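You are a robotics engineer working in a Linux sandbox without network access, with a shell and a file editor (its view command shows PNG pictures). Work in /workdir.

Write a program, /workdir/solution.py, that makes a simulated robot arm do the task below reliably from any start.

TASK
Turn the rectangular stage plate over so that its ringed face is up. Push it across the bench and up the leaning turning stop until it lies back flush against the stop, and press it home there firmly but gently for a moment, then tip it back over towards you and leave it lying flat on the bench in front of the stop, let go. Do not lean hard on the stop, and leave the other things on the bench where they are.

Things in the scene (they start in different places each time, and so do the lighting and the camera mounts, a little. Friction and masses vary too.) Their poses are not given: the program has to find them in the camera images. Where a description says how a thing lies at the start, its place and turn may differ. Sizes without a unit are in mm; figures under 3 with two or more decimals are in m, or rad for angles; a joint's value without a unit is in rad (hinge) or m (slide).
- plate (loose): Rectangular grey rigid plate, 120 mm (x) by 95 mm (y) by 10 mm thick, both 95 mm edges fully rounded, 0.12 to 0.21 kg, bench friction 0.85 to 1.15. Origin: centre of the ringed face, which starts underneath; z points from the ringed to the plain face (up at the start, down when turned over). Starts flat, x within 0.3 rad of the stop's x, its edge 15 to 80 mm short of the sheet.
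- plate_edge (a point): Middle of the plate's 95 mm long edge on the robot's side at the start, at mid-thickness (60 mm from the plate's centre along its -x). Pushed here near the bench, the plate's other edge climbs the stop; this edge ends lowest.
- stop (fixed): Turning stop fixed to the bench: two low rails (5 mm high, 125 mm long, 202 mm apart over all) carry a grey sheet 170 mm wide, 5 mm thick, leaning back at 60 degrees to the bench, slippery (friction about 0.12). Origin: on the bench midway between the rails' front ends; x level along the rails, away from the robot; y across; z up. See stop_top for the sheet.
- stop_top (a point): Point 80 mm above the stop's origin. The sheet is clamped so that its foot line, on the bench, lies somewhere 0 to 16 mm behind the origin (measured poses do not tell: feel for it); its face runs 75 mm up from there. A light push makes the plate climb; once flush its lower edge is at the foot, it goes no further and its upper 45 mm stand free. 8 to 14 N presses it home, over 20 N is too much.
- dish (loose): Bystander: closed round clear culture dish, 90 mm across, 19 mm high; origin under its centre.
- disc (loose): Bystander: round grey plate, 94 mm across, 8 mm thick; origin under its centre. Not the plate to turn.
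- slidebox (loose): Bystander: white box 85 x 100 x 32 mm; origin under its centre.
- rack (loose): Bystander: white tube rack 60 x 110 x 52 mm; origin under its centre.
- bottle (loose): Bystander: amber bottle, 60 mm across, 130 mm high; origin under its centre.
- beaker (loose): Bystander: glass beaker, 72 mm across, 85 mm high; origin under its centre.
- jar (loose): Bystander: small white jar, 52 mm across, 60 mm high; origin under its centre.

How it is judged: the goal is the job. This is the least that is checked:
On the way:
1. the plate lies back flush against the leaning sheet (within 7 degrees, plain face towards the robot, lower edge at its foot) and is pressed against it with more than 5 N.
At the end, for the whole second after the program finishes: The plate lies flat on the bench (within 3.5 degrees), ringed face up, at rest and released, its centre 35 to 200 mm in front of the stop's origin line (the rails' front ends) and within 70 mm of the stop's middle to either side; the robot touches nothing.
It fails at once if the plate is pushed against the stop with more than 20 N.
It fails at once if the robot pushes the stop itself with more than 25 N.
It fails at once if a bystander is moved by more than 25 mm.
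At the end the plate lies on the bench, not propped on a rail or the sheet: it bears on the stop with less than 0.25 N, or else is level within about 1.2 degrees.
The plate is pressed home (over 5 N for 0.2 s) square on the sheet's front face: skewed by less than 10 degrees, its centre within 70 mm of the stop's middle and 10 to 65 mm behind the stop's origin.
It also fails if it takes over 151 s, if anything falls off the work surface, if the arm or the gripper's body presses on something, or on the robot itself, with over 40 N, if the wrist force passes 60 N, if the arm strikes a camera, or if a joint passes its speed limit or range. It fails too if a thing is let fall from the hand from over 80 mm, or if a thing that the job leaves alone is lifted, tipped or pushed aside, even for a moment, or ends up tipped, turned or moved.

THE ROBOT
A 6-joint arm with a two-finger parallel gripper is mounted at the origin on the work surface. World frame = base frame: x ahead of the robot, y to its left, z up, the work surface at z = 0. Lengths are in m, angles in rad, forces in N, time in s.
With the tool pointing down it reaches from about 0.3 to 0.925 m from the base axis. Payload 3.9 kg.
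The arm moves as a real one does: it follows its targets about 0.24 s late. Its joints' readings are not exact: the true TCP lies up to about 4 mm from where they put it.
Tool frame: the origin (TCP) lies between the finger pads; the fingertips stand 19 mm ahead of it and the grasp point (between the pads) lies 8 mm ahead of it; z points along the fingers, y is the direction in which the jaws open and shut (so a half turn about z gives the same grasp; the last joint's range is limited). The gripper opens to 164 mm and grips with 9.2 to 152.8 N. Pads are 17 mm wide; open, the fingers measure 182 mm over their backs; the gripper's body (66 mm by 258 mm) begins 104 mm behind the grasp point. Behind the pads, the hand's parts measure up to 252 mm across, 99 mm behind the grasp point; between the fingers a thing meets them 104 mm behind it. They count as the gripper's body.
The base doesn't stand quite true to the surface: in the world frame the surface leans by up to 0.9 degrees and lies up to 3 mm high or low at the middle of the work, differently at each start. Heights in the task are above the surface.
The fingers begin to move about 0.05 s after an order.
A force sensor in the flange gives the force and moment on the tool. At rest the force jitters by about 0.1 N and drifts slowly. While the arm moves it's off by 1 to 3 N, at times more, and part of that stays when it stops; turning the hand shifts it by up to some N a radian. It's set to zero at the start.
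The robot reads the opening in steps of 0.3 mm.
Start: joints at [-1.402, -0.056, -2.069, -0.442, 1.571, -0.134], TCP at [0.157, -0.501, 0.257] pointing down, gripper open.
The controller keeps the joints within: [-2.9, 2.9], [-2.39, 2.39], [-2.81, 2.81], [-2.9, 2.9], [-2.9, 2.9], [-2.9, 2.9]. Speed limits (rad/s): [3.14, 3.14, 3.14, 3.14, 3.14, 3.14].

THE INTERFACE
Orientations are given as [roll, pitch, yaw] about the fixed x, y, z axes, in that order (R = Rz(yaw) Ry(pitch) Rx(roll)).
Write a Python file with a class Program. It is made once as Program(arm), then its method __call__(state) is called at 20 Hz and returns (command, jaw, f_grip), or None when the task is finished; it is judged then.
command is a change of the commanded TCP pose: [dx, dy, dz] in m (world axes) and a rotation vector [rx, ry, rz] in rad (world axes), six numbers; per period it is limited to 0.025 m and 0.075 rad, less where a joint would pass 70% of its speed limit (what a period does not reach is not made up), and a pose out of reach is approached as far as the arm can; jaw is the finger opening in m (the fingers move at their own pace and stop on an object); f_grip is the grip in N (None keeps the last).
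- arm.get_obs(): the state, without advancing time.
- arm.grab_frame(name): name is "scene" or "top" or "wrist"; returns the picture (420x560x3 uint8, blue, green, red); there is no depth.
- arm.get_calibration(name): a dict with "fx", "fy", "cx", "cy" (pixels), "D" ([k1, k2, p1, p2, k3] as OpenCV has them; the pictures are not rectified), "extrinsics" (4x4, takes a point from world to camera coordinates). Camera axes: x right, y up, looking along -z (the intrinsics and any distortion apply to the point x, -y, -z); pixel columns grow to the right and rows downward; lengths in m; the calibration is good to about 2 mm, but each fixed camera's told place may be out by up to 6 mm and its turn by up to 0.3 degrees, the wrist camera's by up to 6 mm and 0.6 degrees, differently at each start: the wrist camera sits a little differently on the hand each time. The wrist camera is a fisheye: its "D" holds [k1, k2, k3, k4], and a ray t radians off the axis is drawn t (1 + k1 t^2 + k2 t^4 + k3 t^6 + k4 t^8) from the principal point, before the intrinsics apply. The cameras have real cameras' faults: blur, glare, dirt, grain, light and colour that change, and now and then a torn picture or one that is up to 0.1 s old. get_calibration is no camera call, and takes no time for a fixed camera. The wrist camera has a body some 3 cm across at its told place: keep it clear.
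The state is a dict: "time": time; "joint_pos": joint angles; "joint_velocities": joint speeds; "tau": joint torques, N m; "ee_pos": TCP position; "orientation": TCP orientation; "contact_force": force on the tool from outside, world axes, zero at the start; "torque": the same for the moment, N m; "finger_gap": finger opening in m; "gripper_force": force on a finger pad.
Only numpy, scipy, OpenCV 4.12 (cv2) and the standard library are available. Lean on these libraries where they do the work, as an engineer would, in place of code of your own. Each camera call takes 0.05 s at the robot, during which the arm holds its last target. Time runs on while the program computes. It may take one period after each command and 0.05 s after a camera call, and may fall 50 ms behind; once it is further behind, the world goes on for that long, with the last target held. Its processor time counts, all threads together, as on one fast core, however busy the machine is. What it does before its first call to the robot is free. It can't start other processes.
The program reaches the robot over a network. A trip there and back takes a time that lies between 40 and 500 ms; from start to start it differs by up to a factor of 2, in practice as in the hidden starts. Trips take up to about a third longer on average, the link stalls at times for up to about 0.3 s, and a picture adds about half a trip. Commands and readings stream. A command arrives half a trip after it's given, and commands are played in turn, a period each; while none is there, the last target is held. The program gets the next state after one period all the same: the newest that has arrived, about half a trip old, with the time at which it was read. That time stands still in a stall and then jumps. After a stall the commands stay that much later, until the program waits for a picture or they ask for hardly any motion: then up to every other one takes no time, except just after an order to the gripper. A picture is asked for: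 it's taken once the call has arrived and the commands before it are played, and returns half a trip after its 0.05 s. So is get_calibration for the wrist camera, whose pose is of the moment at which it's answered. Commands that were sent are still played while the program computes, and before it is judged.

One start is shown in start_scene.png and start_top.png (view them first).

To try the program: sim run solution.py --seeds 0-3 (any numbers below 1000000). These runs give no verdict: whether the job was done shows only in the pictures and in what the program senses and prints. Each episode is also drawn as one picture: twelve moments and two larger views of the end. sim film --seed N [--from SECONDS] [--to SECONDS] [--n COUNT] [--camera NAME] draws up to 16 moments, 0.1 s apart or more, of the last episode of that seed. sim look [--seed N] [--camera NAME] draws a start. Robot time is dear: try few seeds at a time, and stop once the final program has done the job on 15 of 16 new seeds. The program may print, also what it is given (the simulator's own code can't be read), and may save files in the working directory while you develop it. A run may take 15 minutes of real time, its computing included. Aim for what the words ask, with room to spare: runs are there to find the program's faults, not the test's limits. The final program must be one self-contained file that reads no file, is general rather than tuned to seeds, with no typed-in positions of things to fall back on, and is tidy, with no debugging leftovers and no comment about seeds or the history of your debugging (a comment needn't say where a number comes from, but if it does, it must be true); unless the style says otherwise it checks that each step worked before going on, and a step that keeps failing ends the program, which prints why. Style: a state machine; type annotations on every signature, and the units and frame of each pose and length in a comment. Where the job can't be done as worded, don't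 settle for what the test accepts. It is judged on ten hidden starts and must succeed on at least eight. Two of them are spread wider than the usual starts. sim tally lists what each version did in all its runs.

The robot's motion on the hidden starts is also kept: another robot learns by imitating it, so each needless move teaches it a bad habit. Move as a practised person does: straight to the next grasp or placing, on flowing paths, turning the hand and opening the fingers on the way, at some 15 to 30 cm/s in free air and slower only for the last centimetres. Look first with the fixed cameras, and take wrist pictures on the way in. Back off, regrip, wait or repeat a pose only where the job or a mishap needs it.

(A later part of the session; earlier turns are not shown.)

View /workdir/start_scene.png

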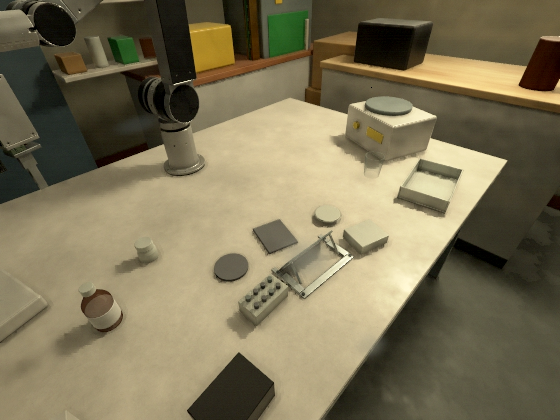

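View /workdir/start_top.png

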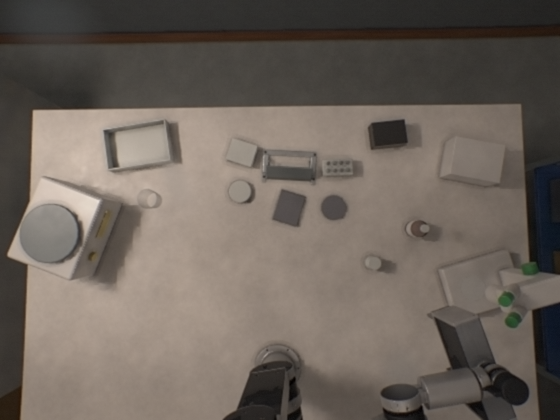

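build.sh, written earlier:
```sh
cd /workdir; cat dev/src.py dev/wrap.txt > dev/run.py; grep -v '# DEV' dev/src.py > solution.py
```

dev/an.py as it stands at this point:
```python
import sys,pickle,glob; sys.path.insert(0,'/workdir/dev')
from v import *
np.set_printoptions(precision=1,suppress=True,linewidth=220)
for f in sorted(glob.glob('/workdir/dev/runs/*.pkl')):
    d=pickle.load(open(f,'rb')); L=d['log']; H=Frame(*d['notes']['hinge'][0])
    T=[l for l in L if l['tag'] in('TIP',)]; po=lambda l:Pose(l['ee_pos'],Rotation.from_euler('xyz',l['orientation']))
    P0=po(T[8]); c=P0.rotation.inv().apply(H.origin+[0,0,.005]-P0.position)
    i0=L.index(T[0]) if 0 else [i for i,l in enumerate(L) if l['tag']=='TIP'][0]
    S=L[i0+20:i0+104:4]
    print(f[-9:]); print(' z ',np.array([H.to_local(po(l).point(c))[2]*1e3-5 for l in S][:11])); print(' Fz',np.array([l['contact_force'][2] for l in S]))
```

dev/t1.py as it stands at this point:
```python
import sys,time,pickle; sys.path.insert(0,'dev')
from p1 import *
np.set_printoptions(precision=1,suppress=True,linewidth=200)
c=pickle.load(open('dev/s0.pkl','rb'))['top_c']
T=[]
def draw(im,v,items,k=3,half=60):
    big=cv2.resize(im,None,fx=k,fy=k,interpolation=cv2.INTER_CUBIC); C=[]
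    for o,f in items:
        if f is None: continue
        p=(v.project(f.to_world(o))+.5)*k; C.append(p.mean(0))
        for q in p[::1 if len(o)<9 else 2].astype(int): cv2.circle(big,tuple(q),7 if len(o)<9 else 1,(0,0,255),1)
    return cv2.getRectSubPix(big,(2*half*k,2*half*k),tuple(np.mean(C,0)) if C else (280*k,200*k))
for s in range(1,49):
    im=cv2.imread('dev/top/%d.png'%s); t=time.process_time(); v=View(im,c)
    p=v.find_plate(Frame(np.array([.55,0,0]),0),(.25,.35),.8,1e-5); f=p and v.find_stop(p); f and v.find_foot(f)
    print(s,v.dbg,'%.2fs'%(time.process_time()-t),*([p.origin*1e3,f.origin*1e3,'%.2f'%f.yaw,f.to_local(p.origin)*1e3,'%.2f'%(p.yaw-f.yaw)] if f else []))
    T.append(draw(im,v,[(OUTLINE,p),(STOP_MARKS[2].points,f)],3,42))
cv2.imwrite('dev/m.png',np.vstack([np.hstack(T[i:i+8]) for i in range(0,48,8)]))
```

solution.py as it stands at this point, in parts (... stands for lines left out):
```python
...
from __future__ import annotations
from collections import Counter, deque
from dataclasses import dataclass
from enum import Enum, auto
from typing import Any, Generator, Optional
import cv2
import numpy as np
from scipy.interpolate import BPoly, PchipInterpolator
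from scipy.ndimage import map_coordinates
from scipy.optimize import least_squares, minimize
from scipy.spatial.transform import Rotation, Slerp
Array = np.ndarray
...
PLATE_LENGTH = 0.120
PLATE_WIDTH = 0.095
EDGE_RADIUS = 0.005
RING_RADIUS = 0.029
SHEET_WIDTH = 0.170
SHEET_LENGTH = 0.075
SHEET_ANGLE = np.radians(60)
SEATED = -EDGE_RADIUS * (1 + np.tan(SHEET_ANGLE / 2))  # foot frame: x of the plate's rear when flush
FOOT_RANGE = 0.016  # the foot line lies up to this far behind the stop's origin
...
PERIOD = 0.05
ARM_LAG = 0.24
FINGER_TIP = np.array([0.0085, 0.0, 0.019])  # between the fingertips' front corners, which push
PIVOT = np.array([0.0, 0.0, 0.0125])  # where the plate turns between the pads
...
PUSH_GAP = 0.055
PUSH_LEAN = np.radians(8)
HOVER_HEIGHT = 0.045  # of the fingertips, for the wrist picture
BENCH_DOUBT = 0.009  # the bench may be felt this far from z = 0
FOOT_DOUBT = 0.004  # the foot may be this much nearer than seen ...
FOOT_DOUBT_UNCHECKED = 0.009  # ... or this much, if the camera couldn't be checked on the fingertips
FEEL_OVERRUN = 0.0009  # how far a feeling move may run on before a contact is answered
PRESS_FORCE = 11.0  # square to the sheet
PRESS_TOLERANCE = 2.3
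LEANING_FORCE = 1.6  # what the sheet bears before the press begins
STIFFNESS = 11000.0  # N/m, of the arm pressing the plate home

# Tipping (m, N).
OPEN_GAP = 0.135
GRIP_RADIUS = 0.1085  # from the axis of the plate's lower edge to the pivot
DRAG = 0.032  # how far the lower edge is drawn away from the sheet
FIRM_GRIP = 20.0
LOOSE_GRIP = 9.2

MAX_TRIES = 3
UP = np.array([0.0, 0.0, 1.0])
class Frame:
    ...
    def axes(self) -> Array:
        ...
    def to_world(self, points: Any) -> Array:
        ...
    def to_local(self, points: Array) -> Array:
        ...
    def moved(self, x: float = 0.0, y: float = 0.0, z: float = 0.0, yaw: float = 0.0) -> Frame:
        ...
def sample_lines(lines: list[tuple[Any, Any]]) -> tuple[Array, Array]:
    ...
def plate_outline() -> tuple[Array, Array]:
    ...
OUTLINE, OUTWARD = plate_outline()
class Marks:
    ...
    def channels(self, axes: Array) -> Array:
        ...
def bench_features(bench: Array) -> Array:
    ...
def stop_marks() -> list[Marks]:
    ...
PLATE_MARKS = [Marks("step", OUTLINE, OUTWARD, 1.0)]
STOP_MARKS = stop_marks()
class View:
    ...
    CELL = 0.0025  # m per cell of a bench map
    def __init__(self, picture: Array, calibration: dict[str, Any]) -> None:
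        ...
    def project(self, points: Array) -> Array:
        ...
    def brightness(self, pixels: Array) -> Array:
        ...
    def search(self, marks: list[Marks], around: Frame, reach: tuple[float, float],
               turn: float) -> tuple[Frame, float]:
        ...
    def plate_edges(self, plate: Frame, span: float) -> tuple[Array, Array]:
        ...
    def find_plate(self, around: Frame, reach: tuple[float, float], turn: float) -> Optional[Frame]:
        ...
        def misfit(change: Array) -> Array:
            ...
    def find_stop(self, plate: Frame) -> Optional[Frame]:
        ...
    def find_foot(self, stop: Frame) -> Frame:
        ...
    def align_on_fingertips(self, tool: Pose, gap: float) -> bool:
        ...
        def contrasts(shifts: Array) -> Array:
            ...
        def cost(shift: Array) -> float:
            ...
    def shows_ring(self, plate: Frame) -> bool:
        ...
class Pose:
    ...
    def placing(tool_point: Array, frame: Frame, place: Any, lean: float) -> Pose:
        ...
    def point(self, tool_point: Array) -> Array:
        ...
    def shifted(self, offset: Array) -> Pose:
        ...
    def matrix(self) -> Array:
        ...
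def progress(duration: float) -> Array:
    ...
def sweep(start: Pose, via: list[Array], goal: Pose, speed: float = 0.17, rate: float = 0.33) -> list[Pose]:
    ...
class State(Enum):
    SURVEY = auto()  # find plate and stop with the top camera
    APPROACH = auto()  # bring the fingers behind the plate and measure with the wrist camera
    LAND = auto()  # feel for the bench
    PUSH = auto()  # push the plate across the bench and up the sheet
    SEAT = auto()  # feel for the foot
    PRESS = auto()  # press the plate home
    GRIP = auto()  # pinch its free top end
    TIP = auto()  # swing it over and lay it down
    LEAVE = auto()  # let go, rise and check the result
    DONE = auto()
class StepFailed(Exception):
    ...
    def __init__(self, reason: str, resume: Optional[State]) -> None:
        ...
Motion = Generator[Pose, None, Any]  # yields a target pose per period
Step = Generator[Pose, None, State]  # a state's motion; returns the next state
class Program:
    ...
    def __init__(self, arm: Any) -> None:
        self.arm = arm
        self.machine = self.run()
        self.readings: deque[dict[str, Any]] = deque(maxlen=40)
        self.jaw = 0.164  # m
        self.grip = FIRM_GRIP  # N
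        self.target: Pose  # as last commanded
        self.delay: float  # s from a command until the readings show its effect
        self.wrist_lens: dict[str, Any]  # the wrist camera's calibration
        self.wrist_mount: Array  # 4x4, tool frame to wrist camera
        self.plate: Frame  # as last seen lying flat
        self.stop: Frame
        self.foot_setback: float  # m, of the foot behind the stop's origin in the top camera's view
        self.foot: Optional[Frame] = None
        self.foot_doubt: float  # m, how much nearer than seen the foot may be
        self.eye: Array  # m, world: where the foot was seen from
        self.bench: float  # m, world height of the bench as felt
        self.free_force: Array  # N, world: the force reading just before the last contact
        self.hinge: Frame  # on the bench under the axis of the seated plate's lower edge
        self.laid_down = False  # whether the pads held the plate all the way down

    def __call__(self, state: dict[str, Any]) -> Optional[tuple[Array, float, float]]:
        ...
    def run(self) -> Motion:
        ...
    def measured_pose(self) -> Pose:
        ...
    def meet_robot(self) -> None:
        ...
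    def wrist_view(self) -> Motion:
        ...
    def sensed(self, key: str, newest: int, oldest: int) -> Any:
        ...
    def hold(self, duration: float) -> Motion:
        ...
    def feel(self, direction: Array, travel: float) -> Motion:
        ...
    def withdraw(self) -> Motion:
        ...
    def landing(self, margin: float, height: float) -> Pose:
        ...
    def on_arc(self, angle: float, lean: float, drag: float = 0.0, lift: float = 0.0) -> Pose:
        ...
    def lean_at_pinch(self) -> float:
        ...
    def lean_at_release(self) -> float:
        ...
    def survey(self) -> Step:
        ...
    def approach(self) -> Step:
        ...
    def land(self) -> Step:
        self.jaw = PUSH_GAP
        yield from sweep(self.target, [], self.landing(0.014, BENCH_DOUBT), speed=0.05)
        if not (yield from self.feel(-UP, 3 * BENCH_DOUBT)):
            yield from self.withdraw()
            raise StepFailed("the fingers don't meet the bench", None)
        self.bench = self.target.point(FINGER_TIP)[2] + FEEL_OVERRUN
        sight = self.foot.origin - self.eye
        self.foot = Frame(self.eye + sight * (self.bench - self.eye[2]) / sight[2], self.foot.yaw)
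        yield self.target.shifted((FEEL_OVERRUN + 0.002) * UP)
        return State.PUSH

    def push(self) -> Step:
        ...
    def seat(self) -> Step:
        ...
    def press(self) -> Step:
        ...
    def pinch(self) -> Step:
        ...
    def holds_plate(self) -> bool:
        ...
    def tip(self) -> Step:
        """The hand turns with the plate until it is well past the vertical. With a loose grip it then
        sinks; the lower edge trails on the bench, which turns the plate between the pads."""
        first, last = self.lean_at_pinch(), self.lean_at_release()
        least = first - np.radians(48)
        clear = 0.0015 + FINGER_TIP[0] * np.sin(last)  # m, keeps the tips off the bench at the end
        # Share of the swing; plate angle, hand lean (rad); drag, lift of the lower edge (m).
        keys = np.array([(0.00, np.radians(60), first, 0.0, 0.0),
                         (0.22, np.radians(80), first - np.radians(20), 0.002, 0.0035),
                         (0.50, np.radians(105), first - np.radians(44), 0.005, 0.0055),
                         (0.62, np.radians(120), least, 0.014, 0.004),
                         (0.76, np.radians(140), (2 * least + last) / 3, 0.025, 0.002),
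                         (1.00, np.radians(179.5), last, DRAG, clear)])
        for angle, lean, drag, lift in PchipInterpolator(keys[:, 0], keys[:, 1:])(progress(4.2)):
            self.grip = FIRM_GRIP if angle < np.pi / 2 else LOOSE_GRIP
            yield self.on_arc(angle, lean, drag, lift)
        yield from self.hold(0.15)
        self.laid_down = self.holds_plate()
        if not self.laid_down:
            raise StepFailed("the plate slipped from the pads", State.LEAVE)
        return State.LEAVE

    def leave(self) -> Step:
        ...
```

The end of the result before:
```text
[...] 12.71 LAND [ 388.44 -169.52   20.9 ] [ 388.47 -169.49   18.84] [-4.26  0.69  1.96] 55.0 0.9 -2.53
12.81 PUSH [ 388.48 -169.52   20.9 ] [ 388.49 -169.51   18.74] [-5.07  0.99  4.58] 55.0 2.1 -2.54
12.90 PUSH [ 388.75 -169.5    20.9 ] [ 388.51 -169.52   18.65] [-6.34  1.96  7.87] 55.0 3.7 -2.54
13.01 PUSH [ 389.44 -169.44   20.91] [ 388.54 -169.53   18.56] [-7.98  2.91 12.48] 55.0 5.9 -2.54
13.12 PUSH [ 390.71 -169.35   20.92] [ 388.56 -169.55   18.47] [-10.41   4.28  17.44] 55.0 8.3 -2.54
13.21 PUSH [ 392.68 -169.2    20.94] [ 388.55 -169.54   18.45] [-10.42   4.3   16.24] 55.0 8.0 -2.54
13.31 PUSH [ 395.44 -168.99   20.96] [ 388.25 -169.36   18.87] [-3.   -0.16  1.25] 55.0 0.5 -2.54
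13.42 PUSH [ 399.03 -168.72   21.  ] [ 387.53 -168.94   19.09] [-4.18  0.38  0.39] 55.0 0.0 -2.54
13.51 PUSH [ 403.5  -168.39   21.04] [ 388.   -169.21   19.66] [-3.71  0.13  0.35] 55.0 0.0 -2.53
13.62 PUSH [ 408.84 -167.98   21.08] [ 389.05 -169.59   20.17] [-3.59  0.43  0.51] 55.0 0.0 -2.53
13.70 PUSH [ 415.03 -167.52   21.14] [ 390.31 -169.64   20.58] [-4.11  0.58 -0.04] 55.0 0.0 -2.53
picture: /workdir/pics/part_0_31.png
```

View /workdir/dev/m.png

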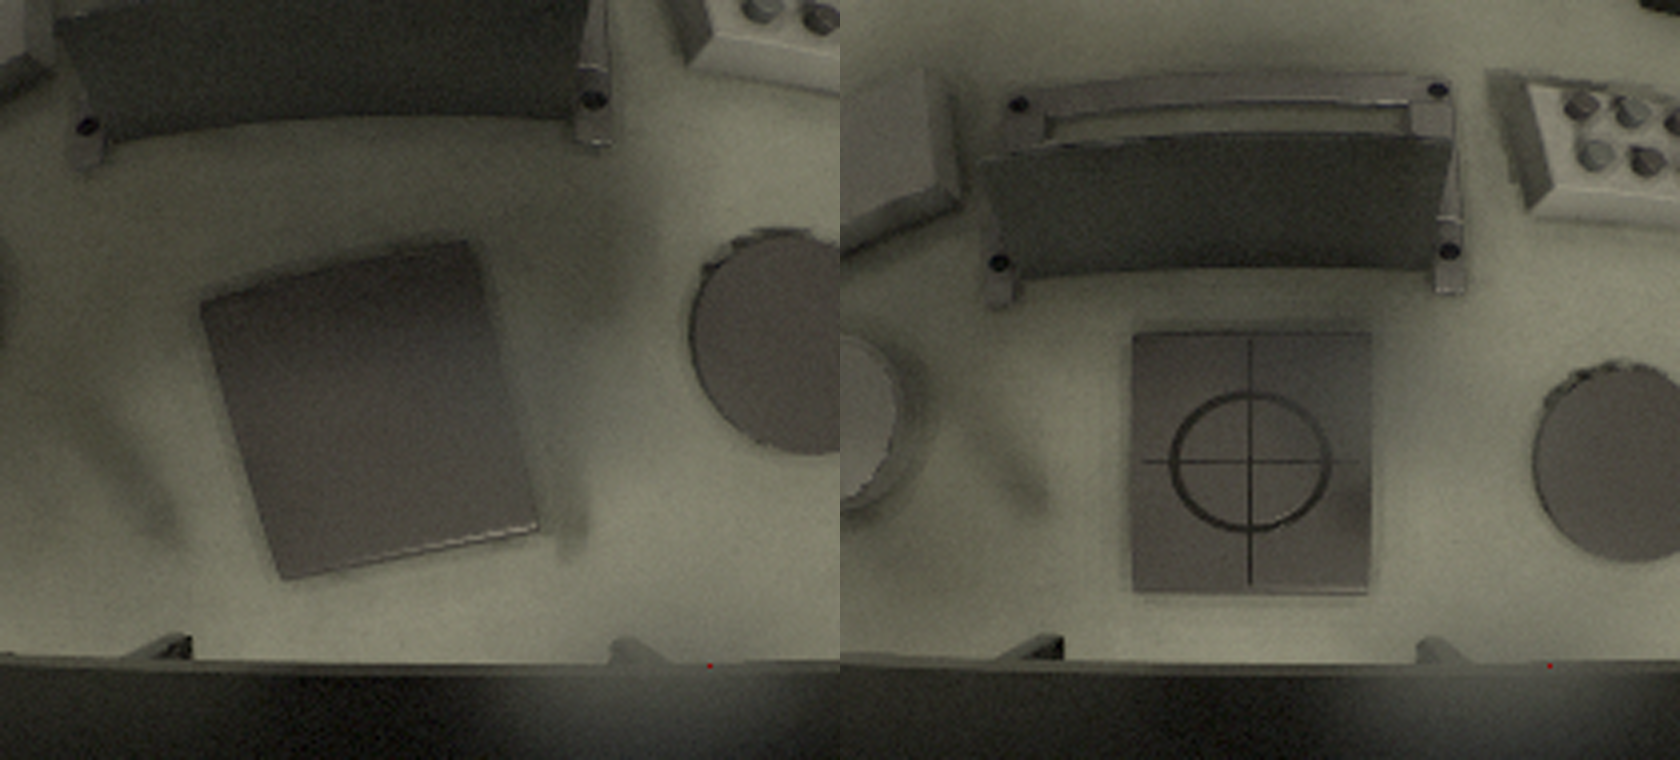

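```bash
cd /workdir; python3 - <<'E'
s=open('dev/src.py').read()
def rep(a,b):
    global s
    assert s.count(a)==1,(s.count(a),a); s=s.replace(a,b)
rep("0.0125])","0.013])"); rep("GRIP_RADIUS = 0.1085","GRIP_RADIUS = 0.109")
rep("clear = 0.0015 +","clear = 0.0026 +"); rep("0.025, 0.002),","0.025, 0.003),")
rep("(FEEL_OVERRUN + 0.002) * UP","(FEEL_OVERRUN + 0.0024) * UP")
open('dev/src.py','w').write(s)
E
sh dev/build.sh; cat solution.py; awk 'length>115' solution.py | wc -l; python3 - <<'E'
import pickle,glob
for f in glob.glob('/workdir/dev/runs/*.pkl'): print(f,pickle.load(open(f,'rb'))['notes']['relief'])
E
```

```text
"""Turn the stage plate over against the leaning turning stop.

The fingertips push the plate up the sheet and press it home. The hand then pinches the plate's
free top end, swings it past the vertical and lowers it, letting it pivot between the pads.

Lengths are in m, angles in rad, forces in N and times in s. Frames:
  world  the robot's base frame;
  tool   origin at the TCP, z along the fingers, x towards the wrist camera;
  plate  origin on the bench under the plate's centre, x along its length, z up;
  stop   origin on the bench between the rails' front ends, x along the rails, z up;
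  foot   the stop frame moved back to the sheet's foot line.
"""
from __future__ import annotations

from collections import Counter, deque
from dataclasses import dataclass
from enum import Enum, auto
from typing import Any, Generator, Optional

import cv2
import numpy as np
from scipy.interpolate import BPoly, PchipInterpolator
from scipy.ndimage import map_coordinates
from scipy.optimize import least_squares, minimize
from scipy.spatial.transform import Rotation, Slerp

Array = np.ndarray

# The things (m, rad).
PLATE_LENGTH = 0.120
PLATE_WIDTH = 0.095
EDGE_RADIUS = 0.005
RING_RADIUS = 0.029
SHEET_WIDTH = 0.170
SHEET_LENGTH = 0.075
SHEET_ANGLE = np.radians(60)
SEATED = -EDGE_RADIUS * (1 + np.tan(SHEET_ANGLE / 2))  # foot frame: x of the plate's rear when flush
FOOT_RANGE = 0.016  # the foot line lies up to this far behind the stop's origin

# The robot (m in the tool frame, s).
PERIOD = 0.05
ARM_LAG = 0.24
FINGER_TIP = np.array([0.0085, 0.0, 0.019])  # between the fingertips' front corners, which push
PIVOT = np.array([0.0, 0.0, 0.013])  # where the plate turns between the pads

# Pushing and pressing (m, rad, N).
PUSH_GAP = 0.055
PUSH_LEAN = np.radians(8)
HOVER_HEIGHT = 0.045  # of the fingertips, for the wrist picture
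BENCH_DOUBT = 0.009  # the bench may be felt this far from z = 0
FOOT_DOUBT = 0.004  # the foot may be this much nearer than seen ...
FOOT_DOUBT_UNCHECKED = 0.009  # ... or this much, if the camera couldn't be checked on the fingertips
FEEL_OVERRUN = 0.0009  # how far a feeling move may run on before a contact is answered
PRESS_FORCE = 11.0  # square to the sheet
PRESS_TOLERANCE = 2.3
LEANING_FORCE = 1.6  # what the sheet bears before the press begins
STIFFNESS = 11000.0  # N/m, of the arm pressing the plate home

# Tipping (m, N).
OPEN_GAP = 0.135
GRIP_RADIUS = 0.109  # from the axis of the plate's lower edge to the pivot
DRAG = 0.032  # how far the lower edge is drawn away from the sheet
FIRM_GRIP = 20.0
LOOSE_GRIP = 9.2

MAX_TRIES = 3
UP = np.array([0.0, 0.0, 1.0])


# ------------------------------------------------------------------------------------- geometry

@dataclass(frozen=True)
class Frame:
    """A level frame on the bench: origin (m, world) and heading of its x axis (rad, world)."""
    origin: Array
    yaw: float

    @property
    def axes(self) -> Array:
        """Columns: the frame's x, y and z axes (world)."""
        return Rotation.from_rotvec(self.yaw * UP).as_matrix()

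    def to_world(self, points: Any) -> Array:
        """Points (m, this frame) in the world frame."""
        return self.origin + np.asarray(points) @ self.axes.T

    def to_local(self, points: Array) -> Array:
        """Points (m, world) in this frame."""
        return (points - self.origin) @ self.axes

    def moved(self, x: float = 0.0, y: float = 0.0, z: float = 0.0, yaw: float = 0.0) -> Frame:
        """This frame shifted along its own axes (m) and turned (rad)."""
        return Frame(self.to_world([x, y, z]), self.yaw + yaw)


def sample_lines(lines: list[tuple[Any, Any]]) -> tuple[Array, Array]:
    """Points about 4 mm apart inside straight lines, each given by its two ends (m), and at each
    point the level unit normal to the line's right."""
    points, normals = [], []
    for start, end in np.array(lines, float):
        length = float(np.linalg.norm(end - start))
        inner = np.linspace(start, end, round(length / 0.004) + 1)[1:-1]
        points.extend(inner)
        normals.extend([np.cross(end - start, UP) / length] * len(inner))
    return np.array(points), np.array(normals)


def plate_outline() -> tuple[Array, Array]:
    """Points round the flat plate as seen from above (m, plate frame) and their outward normals."""
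    x, y, middle, top = PLATE_LENGTH / 2, PLATE_WIDTH / 2, EDGE_RADIUS, 2 * EDGE_RADIUS
    ends = [((s * x, -s * y, middle), (s * x, s * y, middle)) for s in (-1, 1)]
    flanks = [((s * x, s * y, top), (-s * x, s * y, top)) for s in (-1, 1)]
    return sample_lines(ends + flanks)


OUTLINE, OUTWARD = plate_outline()


# ----------------------------------------------------------------------------------- perception

@dataclass(frozen=True)
class Marks:
    """Marks of one kind on a thing: their places (m, its own frame), normals and joint weight.
    A "step" is brighter on its normal's side, a "line" is an edge of either sign, a "spot" is dark."""
    kind: str
    points: Array
    normals: Array
    weight: float

    def channels(self, axes: Array) -> Array:
        """Each mark's weights on the channels of `bench_features`, the thing being turned by axes."""
        x, y = axes[:2] @ self.normals.T
        zero = np.zeros_like(x)
        columns = {"step": (x, y, zero, zero, zero), "line": (zero, zero, x * x - y * y, 2 * x * y, zero),
                   "spot": (zero, zero, zero, zero, zero + 1)}[self.kind]
        return np.column_stack(columns) * self.weight / len(x)


def bench_features(bench: Array) -> Array:
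    """Channels of a map of grey values, each within +-1: the slope (2), its direction regardless
    of sign (2), and how much of a small dark spot there is."""
    smooth = cv2.GaussianBlur(np.log(bench + 10), (0, 0), 0.8)
    slope = np.array(np.gradient(smooth))
    x, y = slope / (np.linalg.norm(slope, axis=0) + 0.015)
    bars = [np.ones((1, 9)), np.ones((9, 1)), np.eye(7), np.eye(7)[::-1]]
    depth = np.min([cv2.morphologyEx(smooth, cv2.MORPH_BLACKHAT, bar.astype(np.uint8)) for bar in bars], axis=0)
    return np.dstack([x, y, x * x - y * y, 2 * x * y, depth / (depth + 0.1)])


def stop_marks() -> list[Marks]:
    """What shows of the stop from above (m, stop frame): the band where the sheet's foot may lie,
    the edges of the rails and their cross bar, and four screws."""
    foot_lines = [((x, SHEET_WIDTH / 2, 0), (x, -SHEET_WIDTH / 2, 0)) for x in np.linspace(0, FOOT_RANGE, 5)]
    rails = [((0, y, 0.005), (0.125, y, 0.005)) for y in (-0.101, 0.101)]
    cross_bar = [((x, -y, 0.005), (x, y, 0.005)) for x, y in ((0.104, 0.080), (0.125, 0.101))]
    screws = np.array([(x, y, 0.007) for x in (0.020, 0.116) for y in (-0.095, 0.095)])
    return [Marks("step", *sample_lines(foot_lines), 0.4), Marks("line", *sample_lines(rails + cross_bar), 0.5),
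            Marks("spot", screws, np.zeros_like(screws), 0.6)]


PLATE_MARKS = [Marks("step", OUTLINE, OUTWARD, 1.0)]
STOP_MARKS = stop_marks()


class View:
    """One picture with its camera's calibration."""

    CELL = 0.0025  # m per cell of a bench map

    def __init__(self, picture: Array, calibration: dict[str, Any]) -> None:
        grey = cv2.cvtColor(picture, cv2.COLOR_BGR2GRAY).astype(np.float32)
        self.grey = cv2.GaussianBlur(grey, (0, 0), 0.7)
        self.extrinsics = np.array(calibration["extrinsics"])  # world to camera
        self.distortion = np.asarray(calibration["D"], float)
        self.intrinsics = np.array([[calibration["fx"], 0, calibration["cx"]],
                                    [0, calibration["fy"], calibration["cy"]], [0, 0, 1]])

    def project(self, points: Array) -> Array:
        """Pixels (column, row) of points (m, world)."""
        rays = (points @ self.extrinsics[:3, :3].T + self.extrinsics[:3, 3]) * [1, -1, -1]
        lens = cv2.fisheye if len(self.distortion) == 4 else cv2
        pixels = lens.projectPoints(rays.reshape(-1, 1, 3), np.zeros(3), np.zeros(3),
                                    self.intrinsics, self.distortion)[0]
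        return pixels.reshape(*points.shape[:-1], 2)

    def brightness(self, pixels: Array) -> Array:
        """Grey values at pixels (column, row)."""
        return map_coordinates(self.grey, [pixels[..., 1], pixels[..., 0]], order=1, mode="nearest")

    def search(self, marks: list[Marks], around: Frame, reach: tuple[float, float],
               turn: float) -> tuple[Frame, float]:
        """Match a thing's marks to a map of the bench, within reach (m, along x and y of `around`)
        and turn (rad) of `around`. Returns the thing's best frame and its score."""
        points = np.vstack([m.points for m in marks])
        centre = points.mean(axis=0)
        radius = np.linalg.norm(points - centre, axis=1).max()
        rim = int(radius / self.CELL) + 2
        half = np.round(np.array(reach) / self.CELL).astype(int)
        x, y = np.mgrid[-half[0] - rim:half[0] + rim + 1, -half[1] - rim:half[1] + rim + 1] * self.CELL
        features = bench_features(self.brightness(self.project(around.to_world(centre + np.dstack([x, y, 0 * x])))))

        best, best_score = around, -np.inf
        for yaw in np.linspace(-turn, turn, 2 * int(turn * radius / self.CELL) + 3):
            axes = Frame(np.zeros(3), yaw).axes
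            cells = np.round((points - centre) @ axes[:2].T / self.CELL).astype(int) + rim
            template = np.zeros((2 * rim + 1, 2 * rim + 1, features.shape[2]), np.float32)
            np.add.at(template, tuple(cells.T), np.vstack([m.channels(axes) for m in marks]))
            scores = sum(cv2.matchTemplate(features[..., c], template[..., c], cv2.TM_CCORR)
                         for c in np.flatnonzero(template.any(axis=(0, 1))))
            _, score, _, (column, row) = cv2.minMaxLoc(scores)
            if score > best_score:
                shift = np.array([row - half[0], column - half[1], 0]) * self.CELL
                best, best_score = around.moved(*(centre + shift), yaw).moved(*-centre), score
        return best, best_score

    def plate_edges(self, plate: Frame, span: float) -> tuple[Array, Array]:
        """The steepest dark-to-bright step within span pixels of each point of the plate's outline:
        its pixel, and the outline's unit normal there."""
        pixels, ahead, outside = (self.project(plate.to_world(OUTLINE + 0.001 * offset))
                                  for offset in (0, np.cross(UP, OUTWARD), OUTWARD))
        normals = (ahead - pixels) @ [[0, 1], [-1, 0]]
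        normals *= np.sign(np.sum(normals * (outside - pixels), axis=1))[:, None]
        normals /= np.linalg.norm(normals, axis=1, keepdims=True)
        probes = pixels[:, None] + np.arange(-span, span + 0.05, 0.1)[:, None] * normals[:, None]
        step = 0.6 * normals[:, None]
        rise = self.brightness(probes + step) - self.brightness(probes - step)
        return probes[np.arange(len(probes)), rise.argmax(axis=1)], normals

    def find_plate(self, around: Frame, reach: tuple[float, float], turn: float) -> Optional[Frame]:
        """The flat plate within reach (m) and turn (rad) of `around`; None if it isn't there."""
        plate, score = self.search(PLATE_MARKS, around, reach, turn)
        targets, normals = self.plate_edges(plate, 2.5)

        def misfit(change: Array) -> Array:
            pixels = self.project(plate.moved(change[0], change[1], 0, change[2]).to_world(OUTLINE))
            return np.sum((pixels - targets) * normals, axis=1)

        x, y, yaw = least_squares(misfit, np.zeros(3), loss="soft_l1", ftol=1e-4, x_scale=[0.001, 0.001, 0.01]).x
        return plate.moved(x, y, 0, yaw) if score > 0.5 else None

    def find_stop(self, plate: Frame) -> Optional[Frame]:
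        """The stop ahead of the flat plate; None if it isn't there."""
        stop, score = self.search(STOP_MARKS, plate.moved(PLATE_LENGTH / 2 + 0.045), (0.07, 0.11), 0.52)
        return stop if score > 0.38 else None

    def find_foot(self, stop: Frame) -> Frame:
        """The foot frame, from the step between the bright bench and the grey sheet. If no step
        shows, the nearest the foot can be: the stop frame."""
        pitch = 0.00025  # m between the places tried
        along = np.arange(-0.008, FOOT_RANGE + 0.008, pitch)  # m, stop frame
        x, y = np.meshgrid(along, np.linspace(-0.45, 0.45, 30) * SHEET_WIDTH, indexing="ij")
        turns = np.linspace(-0.04, 0.04, 9)
        strips = np.array([stop.moved(yaw=turn).to_world(np.dstack([x, y, 0 * x])) for turn in turns])
        profiles = np.log(self.brightness(self.project(strips)) + 10).mean(axis=2)
        contrast = profiles[:, :-12] - profiles[:, 12:]
        turn, place = np.unravel_index(contrast.argmax(), contrast.shape)
        return stop.moved(yaw=turns[turn]).moved(along[place + 6]) if contrast.max() > 0.04 else stop

    def align_on_fingertips(self, tool: Pose, gap: float) -> bool:
        """Shift the wrist camera so that the dark fingertips, `gap` (m) apart, are seen where they are.
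        Returns whether they were seen."""
        fronts = [[(0, side * (gap / 2 + y), 0), (1, 0, 0)] for side in (-1, 1) for y in (0.0015, 0.003, 0.0045)]
        insides = [[(-x, side * gap / 2, 0), (0, -side, 0)] for side in (-1, 1) for x in (0.002, 0.0035, 0.005)]
        points, outward = np.array(fronts + insides).transpose(1, 0, 2)  # m, tool frame, from FINGER_TIP

        def contrasts(shifts: Array) -> Array:
            """Per shift (m, tool frame), the step in grey value across each of the four edges."""
            beside, upon = (self.brightness(self.project(tool.point(FINGER_TIP + shifts[:, None] + points + d * outward)))
                            for d in (0.0011, -0.0011))
            return (beside - upon).reshape(len(shifts), 4, -1).mean(axis=2)

        def cost(shift: Array) -> float:
            return -float(contrasts(shift[None]).sum())

        grid = np.mgrid[-10:11, -10:11, -6:7:3].reshape(3, -1).T * 0.001
        start = grid[np.sqrt(contrasts(grid).clip(0)).sum(axis=1).argmax()]
        shift = minimize(cost, start, method="Nelder-Mead", options={
            "initial_simplex": start + 0.001 * np.eye(4, 3), "xatol": 1e-4, "fatol": 0.1}).x
        if contrasts(shift[None]).min() < 5 or np.abs(shift).max() > 0.012:
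            return False
        self.extrinsics[:3, 3] += self.extrinsics[:3, :3] @ tool.rotation.apply(shift)
        return True

    def shows_ring(self, plate: Frame) -> bool:
        """Whether the dark ring runs round the middle of the flat plate's upper face."""
        angle, radius = np.meshgrid(np.linspace(0, 2 * np.pi, 60, endpoint=False),
                                    RING_RADIUS + np.linspace(-0.008, 0.008, 17), indexing="ij")
        points = np.dstack([radius * np.cos(angle), radius * np.sin(angle), 0 * angle + 2 * EDGE_RADIUS])
        spokes = self.brightness(self.project(plate.to_world(points)))
        darkness = np.median(spokes[:, 4:-4].min(axis=1) / spokes[:, [0, -1]].mean(axis=1))
        return bool(darkness < 0.9)
< truncated lines 292-400 >
...self.grip

    def run(self) -> Motion:
        """Go from state to state until the job is done or a step keeps failing."""
        steps = {State.SURVEY: self.survey, State.APPROACH: self.approach, State.LAND: self.land,
                 State.PUSH: self.push, State.SEAT: self.seat, State.PRESS: self.press,
                 State.GRIP: self.pinch, State.TIP: self.tip, State.LEAVE: self.leave}
        failures: Counter[State] = Counter()
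        state = State.SURVEY
        while state is not State.DONE:
            try:
                state = yield from steps[state]()
            except StepFailed as failure:
                failures[state] += 1
                print(f"{state.name} failed: {failure}")
                if failure.resume is None or failures[state] >= MAX_TRIES:
                    print("Giving up.")
                    return
                state = failure.resume
        print("Done: the plate lies flat in front of the stop, ringed face up.")

    # Sensing and small moves.

    def measured_pose(self) -> Pose:
        """The tool's pose in the newest reading."""
        state = self.arm.get_obs()
        return Pose(np.array(state["ee_pos"]), Rotation.from_euler("xyz", state["orientation"]))

    def meet_robot(self) -> None:
        """While the arm still rests, note the wrist camera's mount and time a trip over the link."""
        asked = self.arm.get_obs()["time"]
        self.wrist_lens = self.arm.get_calibration("wrist")
        self.delay = float(np.clip(self.arm.get_obs()["time"] - asked, 0.15, 0.6)) + ARM_LAG
        self.target = self.measured_pose()
        self.wrist_mount = self.wrist_lens["extrinsics"] @ self.target.matrix()

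    def wrist_view(self) -> Motion:
        """Let the arm come to rest and return the wrist camera's view."""
        yield from self.hold(0.3)
        picture = self.arm.grab_frame("wrist")
        extrinsics = self.wrist_mount @ np.linalg.inv(self.measured_pose().matrix())
        return View(picture, {**self.wrist_lens, "extrinsics": extrinsics})

    def sensed(self, key: str, newest: int, oldest: int) -> Any:
        """The median of a reading over the states from `newest` to `oldest` periods ago."""
        return np.median([state[key] for state in reversed(self.readings)][newest:oldest + 1], axis=0)

    def hold(self, duration: float) -> Motion:
        """Keep the target for a duration (s)."""
        for _ in range(round(duration / PERIOD)):
            yield self.target

    def feel(self, direction: Array, travel: float) -> Motion:
        """Creep along a direction (world) for up to `travel` (m), until the pads or the wrist feel
        something push back. Returns whether they did; the target has then run on by about FEEL_OVERRUN."""
        stride = FEEL_OVERRUN / self.delay * PERIOD
        start = self.target.position
        while (self.target.position - start) @ direction < travel:
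            link_stalled = self.readings[-1]["time"] == self.readings[-2]["time"]
            yield self.target if link_stalled else self.target.shifted(stride * direction)
            self.free_force = self.sensed("contact_force", 8, 20)
            on_wrist = (self.free_force - self.sensed("contact_force", 0, 2)) @ direction
            on_pads = self.sensed("gripper_force", 0, 1) - self.sensed("gripper_force", 8, 20)
            if on_pads > 0.4 or on_wrist > 3.5:
                return True
        return False

    def withdraw(self) -> Motion:
        """Take the fingers back and up, clear of the plate."""
        back = -0.02 * self.stop.axes[:, 0]
        yield from sweep(self.target, [self.target.position + back], self.target.shifted(back + HOVER_HEIGHT * UP))

    def landing(self, margin: float, height: float) -> Pose:
        """The pushing pose with both fingers at least `margin` (m) short of the plate's near edge and
        their tips at a height (m, world). Close to the base the hand leans more, to spare the elbow."""
        edge = self.stop.to_local(self.plate.to_world([-PLATE_LENGTH / 2, 0, 0]))
        skew = 0.7 * PUSH_GAP * abs(np.tan(self.plate.yaw - self.stop.yaw))
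        place = [edge[0] - skew - margin, edge[1], height - self.stop.origin[2]]
        lean = np.interp(np.linalg.norm(self.stop.to_world(place)[:2]), [0.26, 0.34], [np.radians(20), PUSH_LEAN])
        return Pose.placing(FINGER_TIP, self.stop, place, lean)

    def on_arc(self, angle: float, lean: float, drag: float = 0.0, lift: float = 0.0) -> Pose:
        """The pose that holds the plate at an angle (rad from the bench behind it), its lower edge
        dragged towards the robot and lifted from the hinge (m)."""
        place = [GRIP_RADIUS * np.cos(angle) - drag, 0, EDGE_RADIUS + GRIP_RADIUS * np.sin(angle) + lift]
        return Pose.placing(PIVOT, self.hinge, place, lean)

    def lean_at_pinch(self) -> float:
        """The hand's lean (rad) at the pinch. It leans less far out and more close in, so that the
        whole swing stays within the arm's reach."""
        return float(np.radians(np.interp(np.linalg.norm(self.hinge.origin[:2]), [0.50, 0.82], [44, 18])))

    def lean_at_release(self) -> float:
        """The hand's lean (rad) at the release: upright, unless that is too close to the base."""
        return float(np.radians(np.interp(np.linalg.norm(self.hinge.origin[:2]), [0.47, 0.54], [10, 0])))

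    # The states.

    def survey(self) -> Step:
        view = View(self.arm.grab_frame("top"), self.arm.get_calibration("top"))
        within_reach = Frame(np.array([0.58, 0.0, 0.0]), 0.0)  # middle of the arm's working area
        self.meet_robot()
        plate = view.find_plate(within_reach, (0.27, 0.36), 0.85)
        stop = None if plate is None else view.find_stop(plate)
        if stop is None:
            yield from self.hold(0.2)
            raise StepFailed("the top camera doesn't show the plate in front of the stop", State.SURVEY)
        self.plate, self.stop = plate, stop
        self.foot_setback = stop.to_local(view.find_foot(stop).origin)[0]
        return State.APPROACH

    def approach(self) -> Step:
        self.jaw = OPEN_GAP
        hover = self.landing(0.016, HOVER_HEIGHT)
        overhead = np.r_[hover.position[:2], max(hover.position[2], self.target.position[2])]
        yield from sweep(self.target, [overhead], hover, rate=0.45)
        view = yield from self.wrist_view()
        aligned = view.align_on_fingertips(self.measured_pose(), OPEN_GAP)
        first_look = self.foot is None
        reach, turn = ((0.03, 0.03), 0.1) if first_look else ((0.08, 0.06), 0.6)
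        plate = view.find_plate(self.plate, reach, turn)
        if plate is None:
            raise StepFailed("the wrist camera doesn't show the plate", State.APPROACH)
        if first_look:  # carry the stop over from the top camera's view to the wrist camera's
            self.stop = plate.moved(*self.plate.to_local(self.stop.origin), self.stop.yaw - self.plate.yaw)
        self.plate = plate
        self.foot = view.find_foot(self.stop)
        self.stop = Frame(self.stop.origin, self.foot.yaw)
        disagreement = self.stop.to_local(self.foot.origin)[0] - self.foot_setback
        self.foot_doubt = (FOOT_DOUBT if aligned else FOOT_DOUBT_UNCHECKED) + max(disagreement - 0.003, 0.0)
        self.eye = np.linalg.inv(view.extrinsics)[:3, 3]
        self.target = self.measured_pose()
        return State.LAND

    def land(self) -> Step:
        self.jaw = PUSH_GAP
        yield from sweep(self.target, [], self.landing(0.014, BENCH_DOUBT), speed=0.05)
        if not (yield from self.feel(-UP, 3 * BENCH_DOUBT)):
            yield from self.withdraw()
            raise StepFailed("the fingers don't meet the bench", None)
        self.bench = self.target.point(FINGER_TIP)[2] + FEEL_OVERRUN
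        sight = self.foot.origin - self.eye
        self.foot = Frame(self.eye + sight * (self.bench - self.eye[2]) / sight[2], self.foot.yaw)
        yield self.target.shifted((FEEL_OVERRUN + 0.0024) * UP)
        return State.PUSH

    def push(self) -> Step:
        """The tips rise slightly on the way, so they neither scrape a sloping bench nor pin the plate."""
        forward = self.foot.axes[:, 0]
        start = self.foot.to_local(self.target.point(FINGER_TIP))
        length = SEATED - self.foot_doubt - start[0]
        end = [start[0] + length, np.clip(start[1], -0.012, 0.012), start[2] + 0.009 * length]
        path = sweep(self.target, [], Pose.placing(FINGER_TIP, self.foot, end, PUSH_LEAN), speed=0.055)
        relief = 0.0  # m, extra height if the tips do scrape
        for count, pose in enumerate(path):
            yield pose.shifted(relief * UP)
            if count * PERIOD < self.delay + 0.3:  # the readings still show the last contact
                continue
            load = self.sensed("contact_force", 0, 2) - self.free_force
            if load[2] > 4.0:
                relief = min(relief + 0.0001, 0.002)
            if -load @ forward > PRESS_FORCE:
                clear = self.measured_pose().shifted(-0.003 * forward)
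                yield from sweep(self.target, [], clear)
                raise StepFailed("the plate jams on its way", State.PUSH)
        return State.SEAT

    def seat(self) -> Step:
        travel = SEATED + FOOT_RANGE + 0.008 - self.foot.to_local(self.target.point(FINGER_TIP))[0]
        if not (yield from self.feel(self.foot.axes[:, 0], travel)):
            yield from self.withdraw()
            raise StepFailed("the plate doesn't come up against the sheet's foot", State.APPROACH)
        self.hinge = Frame(self.target.point(FINGER_TIP) * [1, 1, 0] + self.bench * UP,
                           self.foot.yaw).moved(EDGE_RADIUS - FEEL_OVERRUN)
        return State.PRESS

    def press(self) -> Step:
        """The tips take the plate's lower edge a hair up the sheet. Pinned to the bench, it would pass
        the force to the bench's friction and not to the sheet."""
        forward = self.foot.axes[:, 0]
        into_sheet = np.sin(SHEET_ANGLE) * forward - np.cos(SHEET_ANGLE) * UP
        up_sheet = np.cos(SHEET_ANGLE) * forward + np.sin(SHEET_ANGLE) * UP
        seated, nudge = self.target, 0.0016 * up_sheet + 0.00015 * forward
        for attempt in range(5):
            for _ in range(4):
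                yield self.target.shifted(nudge / 4)
            yield from self.hold(self.delay + 0.25)
            applied = self.free_force - self.sensed("contact_force", 0, 4)
            load = LEANING_FORCE + applied @ into_sheet
            pinned = applied @ up_sheet < 0.4 and attempt < 2
            if load < LEANING_FORCE + 1.0:
                yield seated
                raise StepFailed("the plate gave way", State.SEAT)
            if abs(load - PRESS_FORCE) < PRESS_TOLERANCE and not pinned:
                return State.GRIP
            # The joints' play swallows small moves backwards, so too much load is eased by rising.
            depth = float(np.clip((PRESS_FORCE - load) / STIFFNESS, -0.0005, 0.0005))
            nudge = depth * (forward if depth > 0 else -2 * UP) + (0.0005 * up_sheet if pinned else 0.0)
        yield from self.withdraw()
        raise StepFailed(f"the pressing force doesn't settle ({load:.1f} N)", None)

    def pinch(self) -> Step:
        """The fingers rise in front of the plate, opening, and then pass either side of its top end."""
        self.laid_down = False
        goal = self.on_arc(SHEET_ANGLE, self.lean_at_pinch())
        forward = self.hinge.axes[:, 0]
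        via = [self.target.position - 0.015 * forward + 0.02 * UP, goal.position - 0.045 * forward]
        for pose in sweep(self.target, via, goal, speed=0.1):
            if pose.point(FINGER_TIP)[2] > self.bench + 0.006:
                self.jaw = OPEN_GAP
            yield pose
        self.jaw, self.grip = PLATE_WIDTH - 0.02, FIRM_GRIP
        for _ in range(round((self.delay + 1.0) / PERIOD)):
            yield self.target
            if self.holds_plate():
                return State.TIP
        self.jaw = OPEN_GAP
        yield from self.hold(0.4)
        raise StepFailed("the pads don't close on the plate's sides", State.LEAVE)

    def holds_plate(self) -> bool:
        """Whether the pads squeeze something as wide as the plate."""
        state = self.readings[-1]
        return abs(state["finger_gap"] - PLATE_WIDTH) < 0.002 and state["gripper_force"] > 0.4 * self.grip

    def tip(self) -> Step:
        """The hand turns with the plate until it is well past the vertical. With a loose grip it then
        sinks; the lower edge trails on the bench, which turns the plate between the pads."""
        first, last = self.lean_at_pinch(), self.lean_at_release()
        least = first - np.radians(48)
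        clear = 0.0026 + FINGER_TIP[0] * np.sin(last)  # m, keeps the tips off the bench at the end
        # Share of the swing; plate angle, hand lean (rad); drag, lift of the lower edge (m).
        keys = np.array([(0.00, np.radians(60), first, 0.0, 0.0),
                         (0.22, np.radians(80), first - np.radians(20), 0.002, 0.0035),
                         (0.50, np.radians(105), first - np.radians(44), 0.005, 0.0055),
                         (0.62, np.radians(120), least, 0.014, 0.004),
                         (0.76, np.radians(140), (2 * least + last) / 3, 0.025, 0.003),
                         (1.00, np.radians(179.5), last, DRAG, clear)])
        for angle, lean, drag, lift in PchipInterpolator(keys[:, 0], keys[:, 1:])(progress(4.2)):
            self.grip = FIRM_GRIP if angle < np.pi / 2 else LOOSE_GRIP
            yield self.on_arc(angle, lean, drag, lift)
        yield from self.hold(0.15)
        self.laid_down = self.holds_plate()
        if not self.laid_down:
            raise StepFailed("the plate slipped from the pads", State.LEAVE)
        return State.LEAVE

    def leave(self) -> Step:
        """After a mishap too, the picture from above decides what is left to do."""
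        self.jaw = PLATE_WIDTH + 0.018 if self.laid_down else OPEN_GAP
        above = self.on_arc(np.pi, self.lean_at_release(), DRAG + 0.02, 0.08)
        yield from sweep(self.target, [self.target.position + 0.03 * UP], above, speed=0.09)
        view = yield from self.wrist_view()
        plate = view.find_plate(self.hinge.moved(EDGE_RADIUS - DRAG - PLATE_LENGTH / 2), (0.05, 0.05), 0.4)
        if plate is None:
            raise StepFailed("the plate isn't seen lying flat", State.LEAVE if self.laid_down else State.GRIP)
        self.plate = plate
        if not view.shows_ring(plate):
            raise StepFailed("the plain face is still up", State.APPROACH)
        x, y, _ = self.stop.to_local(plate.origin)
        if not (-0.2 < x < -0.035 and abs(y) < 0.07):
            raise StepFailed("the plate doesn't lie in front of the stop", None)
        return State.DONE
2
/workdir/dev/runs/1799221142261.pkl [0.0]
/workdir/dev/runs/1799221142222.pkl [0.0]
/workdir/dev/runs/1799221142755.pkl [0.0]
/workdir/dev/runs/1799221142590.pkl [0.0]
```

```bash
cd /workdir; python3 - <<'E'
s=open('dev/src.py').read()
def rep(a,b):
    global s
    assert s.count(a)==1,(s.count(a),a); s=s.replace(a,b)
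rep("SHEET_LENGTH = 0.075\n","")
rep("- 0.015 * forward + 0.02 * UP,","- 0.018 * forward + 0.014 * UP,")
rep('''raise StepFailed("the plain face is still up", State.APPROACH)''','''raise StepFailed("no ring shows on the plate", State.LEAVE if self.laid_down else State.APPROACH)''')
rep('''        within_reach = Frame(np.array([0.58, 0.0, 0.0]), 0.0)  # middle of the arm's working area
        self.meet_robot()
        plate = view.find_plate(within_reach, (0.27, 0.36), 0.85)
''','''        self.meet_robot()
        plate = view.find_plate(Frame(SEARCH_CENTRE, 0.0), SEARCH_REACH, 0.85)
''')
rep("# Pushing and pressing (m","""# The part of the bench that is searched for the plate (m, world).
SEARCH_CENTRE = np.array([0.55, 0.0, 0.0])
SEARCH_REACH = (0.24, 0.35)

# Pushing and pressing (m""")
rep('''        features = bench_features(self.brightness(self.project(around.to_world(centre + np.dstack([x, y, 0 * x])))))
''','''        grid = around.to_world(centre + np.dstack([x, y, 0 * x]))
        features = bench_features(self.brightness(self.project(grid)))
''')
rep('''            beside, upon = (self.brightness(self.project(tool.point(FINGER_TIP + shifts[:, None] + points + d * outward)))
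                            for d in (0.0011, -0.0011))
''','''            edges = FINGER_TIP + shifts[:, None] + points
            beside, upon = (self.brightness(self.project(tool.point(edges + step * outward)))
                            for step in (0.0011, -0.0011))
''')
rep('''        contrast = profiles[:, :-12] - profiles[:, 12:]
''','''        half = 6  # places to either side of the step
        contrast = profiles[:, :-2 * half] - profiles[:, 2 * half:]
''')
rep("moved(along[place + 6]) if","moved(along[place + half]) if")
rep("    def survey(self) -> Step:\n",'    def survey(self) -> Step:\n        """The arm rests clear of the top camera\'s view."""\n')
rep("    def approach(self) -> Step:\n",'    def approach(self) -> Step:\n        """The fingers stay wide for the picture: their spacing shows how high the camera sits."""\n')
rep("    def land(self) -> Step:\n",'    def land(self) -> Step:\n        """Once the bench\'s height is known, the foot is moved along its line of sight to that height."""\n')
rep("    def seat(self) -> Step:\n",'    def seat(self) -> Step:\n        """The plate is flush when it goes no further."""\n')
rep("        forward = self.foot.axes[:, 0]\n        start = self.foot.to_local(self.target.point(FINGER_TIP))\n","        forward = self.foot.axes[:, 0]\n        start = self.foot.to_local(self.target.point(FINGER_TIP))  # m, foot frame, as is `end`\n")
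rep("seated, nudge = self.target, 0.0016 * up_sheet + 0.00015 * forward","seated = self.target\n        nudge = 0.0016 * up_sheet + 0.0002 * forward  # m, world")
rep("applied = self.free_force - self.sensed(\"contact_force\", 0, 4)","applied = self.free_force - self.sensed(\"contact_force\", 0, 4)  # N, world, on the plate")
rep("        place = [edge[0] - skew - margin, edge[1], height - self.stop.origin[2]]","        place = [edge[0] - skew - margin, edge[1], height - self.stop.origin[2]]  # m, stop frame")
rep("goal.position - 0.045 * forward]","goal.position - 0.045 * forward]  # m, world")
rep("x, y, _ = self.stop.to_local(plate.origin)","x, y, _ = self.stop.to_local(plate.origin)  # m, stop frame")
rep("dragged towards the robot and lifted from the hinge (m).","dragged towards the robot and lifted (m, hinge frame).")
rep("  foot   the stop frame moved back to the sheet's foot line.","  foot   the stop frame moved back to the sheet's foot line;\n  hinge  like the foot frame, but under the middle of the seated plate's lower edge, as felt.")
rep("self.hinge: Frame  # on the bench under the axis of the seated plate's lower edge","self.hinge: Frame")
open('dev/src.py','w').write(s)
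E
sh dev/build.sh; sed 's/        goal = self.on_arc(SHEET_ANGLE, self.lean_at_pinch())/        self.k = getattr(self,"k",0)+1; goal = self.on_arc(SHEET_ANGLE, self.lean_at_pinch(), 0, .025*(self.k==1))/' dev/run.py > dev/miss.py; sim run dev/miss.py --seeds 9
cat > dev/t2.py <<'E'
import sys,pickle; sys.path.insert(0,'dev')
from src import *
c=pickle.load(open('dev/s0.pkl','rb'))['top_c']; o=[]
for s in range(1,49):
    v=View(cv2.imread('dev/top/%d.png'%s),c); p=v.find_plate(Frame(SEARCH_CENTRE,0),SEARCH_REACH,.85); f=v.find_stop(p); o.append(v.dbg+list(f.to_local(p.origin)[:2]))
print(np.min(o,0),np.max(o,0))
E
python3 dev/t2.py
```

```text
seed 9: ran (36.13 s, 0.5 s of it while the program computed)
  peaks (forces smoothed over 0.04 s; joint_speed as a share of its limit): {'wrist_N': 13.57, 'joint_speed': 0.44}
  printed:
    0.6 delay 0.5316
    1.1 top [0.8, 0.76] (array([0.5645, 0.0084, 0.    ]), -0.074) (array([0.6536, 0.0084, 0.    ]), 0.177)
    5.9 wrist [array([ 0.5,  3.4, -3.5]), array([42., 37., 53., 55.], dtype=float32), 0.81, 0.32, 9.8, np.float64(-0.01)] (array([0.5589, 0.0076, 0.    ]), -0.085) (array([0.6577, 0.008 , 0.    ]), 0.156) 0.004
    11.4 bench 0.0017735891647853981
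    14.5 relief 0.0
    17.8 seat [0.0006 0.012  0.    ]
    18.8 press 9.951497608068962 2.160763755733035 8.312990966099212 -2.3044724999929995 4.992388486862183
    18.8 hinge (array([0.653 , 0.0195, 0.0018]), 0.156)
    GRIP failed: the pads don't close on the plate's sides
    LEAVE failed: the plate isn't seen lying flat
    34.6 end [0.79, 0.65] -0.07454580335023837 0.006015906399299397 -0.015370904644186695
    Done: the plate lies flat in front of the stop, ringed face up.
    /workdir/dev/runs/1799221223948.pkl
seed 9 drawn, picture: /workdir/pics/film_21_9.png
1 run
[ 0.75        0.53       -0.11679679 -0.02023871] [ 0.87        0.84       -0.08029207  0.01997534]
```

```bash
cd /workdir; python3 - <<'E'
s=open('dev/src.py').read()
def rep(a,b):
    global s
    assert s.count(a)==1,(s.count(a),a); s=s.replace(a,b)
rep("                self.note('hinge'","""                short = SEATED + EDGE_RADIUS - self.foot.to_local(self.hinge.origin)[0]  # m, foot frame
                if short > self.foot_doubt + 0.004:
                    yield seated
                    raise StepFailed("the plate is stuck short of the sheet's foot", State.SEAT)
                print(f"Pressed home with {load:.1f} N, {abs(short) * 1000:.1f} mm from where the foot was seen.")
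                self.note('hinge'""") if 0 else None
rep("                self.note('hinge'","""                print(f"Pressed home with {load:.1f} N.")
                self.note('hinge'""")
rep('''        print("Done: the plate lies flat in front of the stop, ringed face up.")\n''','')
rep('''        return State.DONE
''','''        print(f"Done: the plate lies ring up, {-x * 1000:.0f} mm in front of the stop, {y * 1000:+.0f} mm aside.")
        return State.DONE
''')
open('dev/src.py','w').write(s)
E
sh dev/build.sh; grep -n -e dbg -e DEV -e 'note(' solution.py; awk 'length>118' solution.py; sim run solution.py --seeds 1000-1007
```

```text
seed 1000: ran (37.09 s, 0.46 s of it while the program computed)
  peaks (forces smoothed over 0.04 s; joint_speed as a share of its limit): {'wrist_N': 13.91, 'joint_speed': 0.45}
  printed:
    Pressed home with 10.5 N.
    Done: the plate lies ring up, 85 mm in front of the stop, -12 mm aside.
seed 1001: ran (30.18 s, 0.47 s of it while the program computed)
  peaks (forces smoothed over 0.04 s; joint_speed as a share of its limit): {'wrist_N': 16.01, 'joint_speed': 0.45}
  printed:
    Pressed home with 9.6 N.
    Done: the plate lies ring up, 80 mm in front of the stop, +5 mm aside.
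seed 1002: ran (29.5 s, 0.47 s of it while the program computed)
  peaks (forces smoothed over 0.04 s; joint_speed as a share of its limit): {'wrist_N': 12.99, 'joint_speed': 0.44}
  printed:
    Pressed home with 9.1 N.
    Done: the plate lies ring up, 85 mm in front of the stop, -13 mm aside.
seed 1003: ran (28.01 s, 0.48 s of it while the program computed)
  peaks (forces smoothed over 0.04 s; joint_speed as a share of its limit): {'wrist_N': 14.87, 'joint_speed': 0.46}
  printed:
    Pressed home with 9.8 N.
    Done: the plate lies ring up, 82 mm in front of the stop, -16 mm aside.
seed 1004: ran (36.93 s, 0.44 s of it while the program computed)
  peaks (forces smoothed over 0.04 s; joint_speed as a share of its limit): {'wrist_N': 15.21, 'joint_speed': 0.44}
  printed:
    Pressed home with 9.8 N.
    Done: the plate lies ring up, 85 mm in front of the stop, -6 mm aside.
seed 1005: ran (31.19 s, 0.47 s of it while the program computed)
  peaks (forces smoothed over 0.04 s; joint_speed as a share of its limit): {'wrist_N': 13.0, 'joint_speed': 0.46}
  printed:
    Pressed home with 9.8 N.
    Done: the plate lies ring up, 70 mm in front of the stop, -15 mm aside.
seed 1006: ran (28.44 s, 0.48 s of it while the program computed)
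  peaks (forces smoothed over 0.04 s; joint_speed as a share of its limit): {'wrist_N': 11.99, 'joint_speed': 0.46}
  printed:
    Pressed home with 9.2 N.
    Done: the plate lies ring up, 75 mm in front of the stop, -10 mm aside.
seed 1007: ran (33.33 s, 0.47 s of it while the program computed)
  peaks (forces smoothed over 0.04 s; joint_speed as a share of its limit): {'wrist_N': 22.0, 'joint_speed': 0.39}
  printed:
    Pressed home with 8.8 N.
    Done: the plate lies ring up, 76 mm in front of the stop, -7 mm aside.
seed 1000 drawn, picture: /workdir/pics/film_29_1000.png
seed 1001 drawn, picture: /workdir/pics/film_29_1001.png
seed 1002 drawn, picture: /workdir/pics/film_29_1002.png
seed 1003 drawn, picture: /workdir/pics/film_29_1003.png
seed 1004 drawn, picture: /workdir/pics/film_29_1004.png
seed 1005 drawn, picture: /workdir/pics/film_29_1005.png
seed 1006 drawn, picture: /workdir/pics/film_29_1006.png
seed 1007 drawn, picture: /workdir/pics/film_29_1007.png
8 run
```

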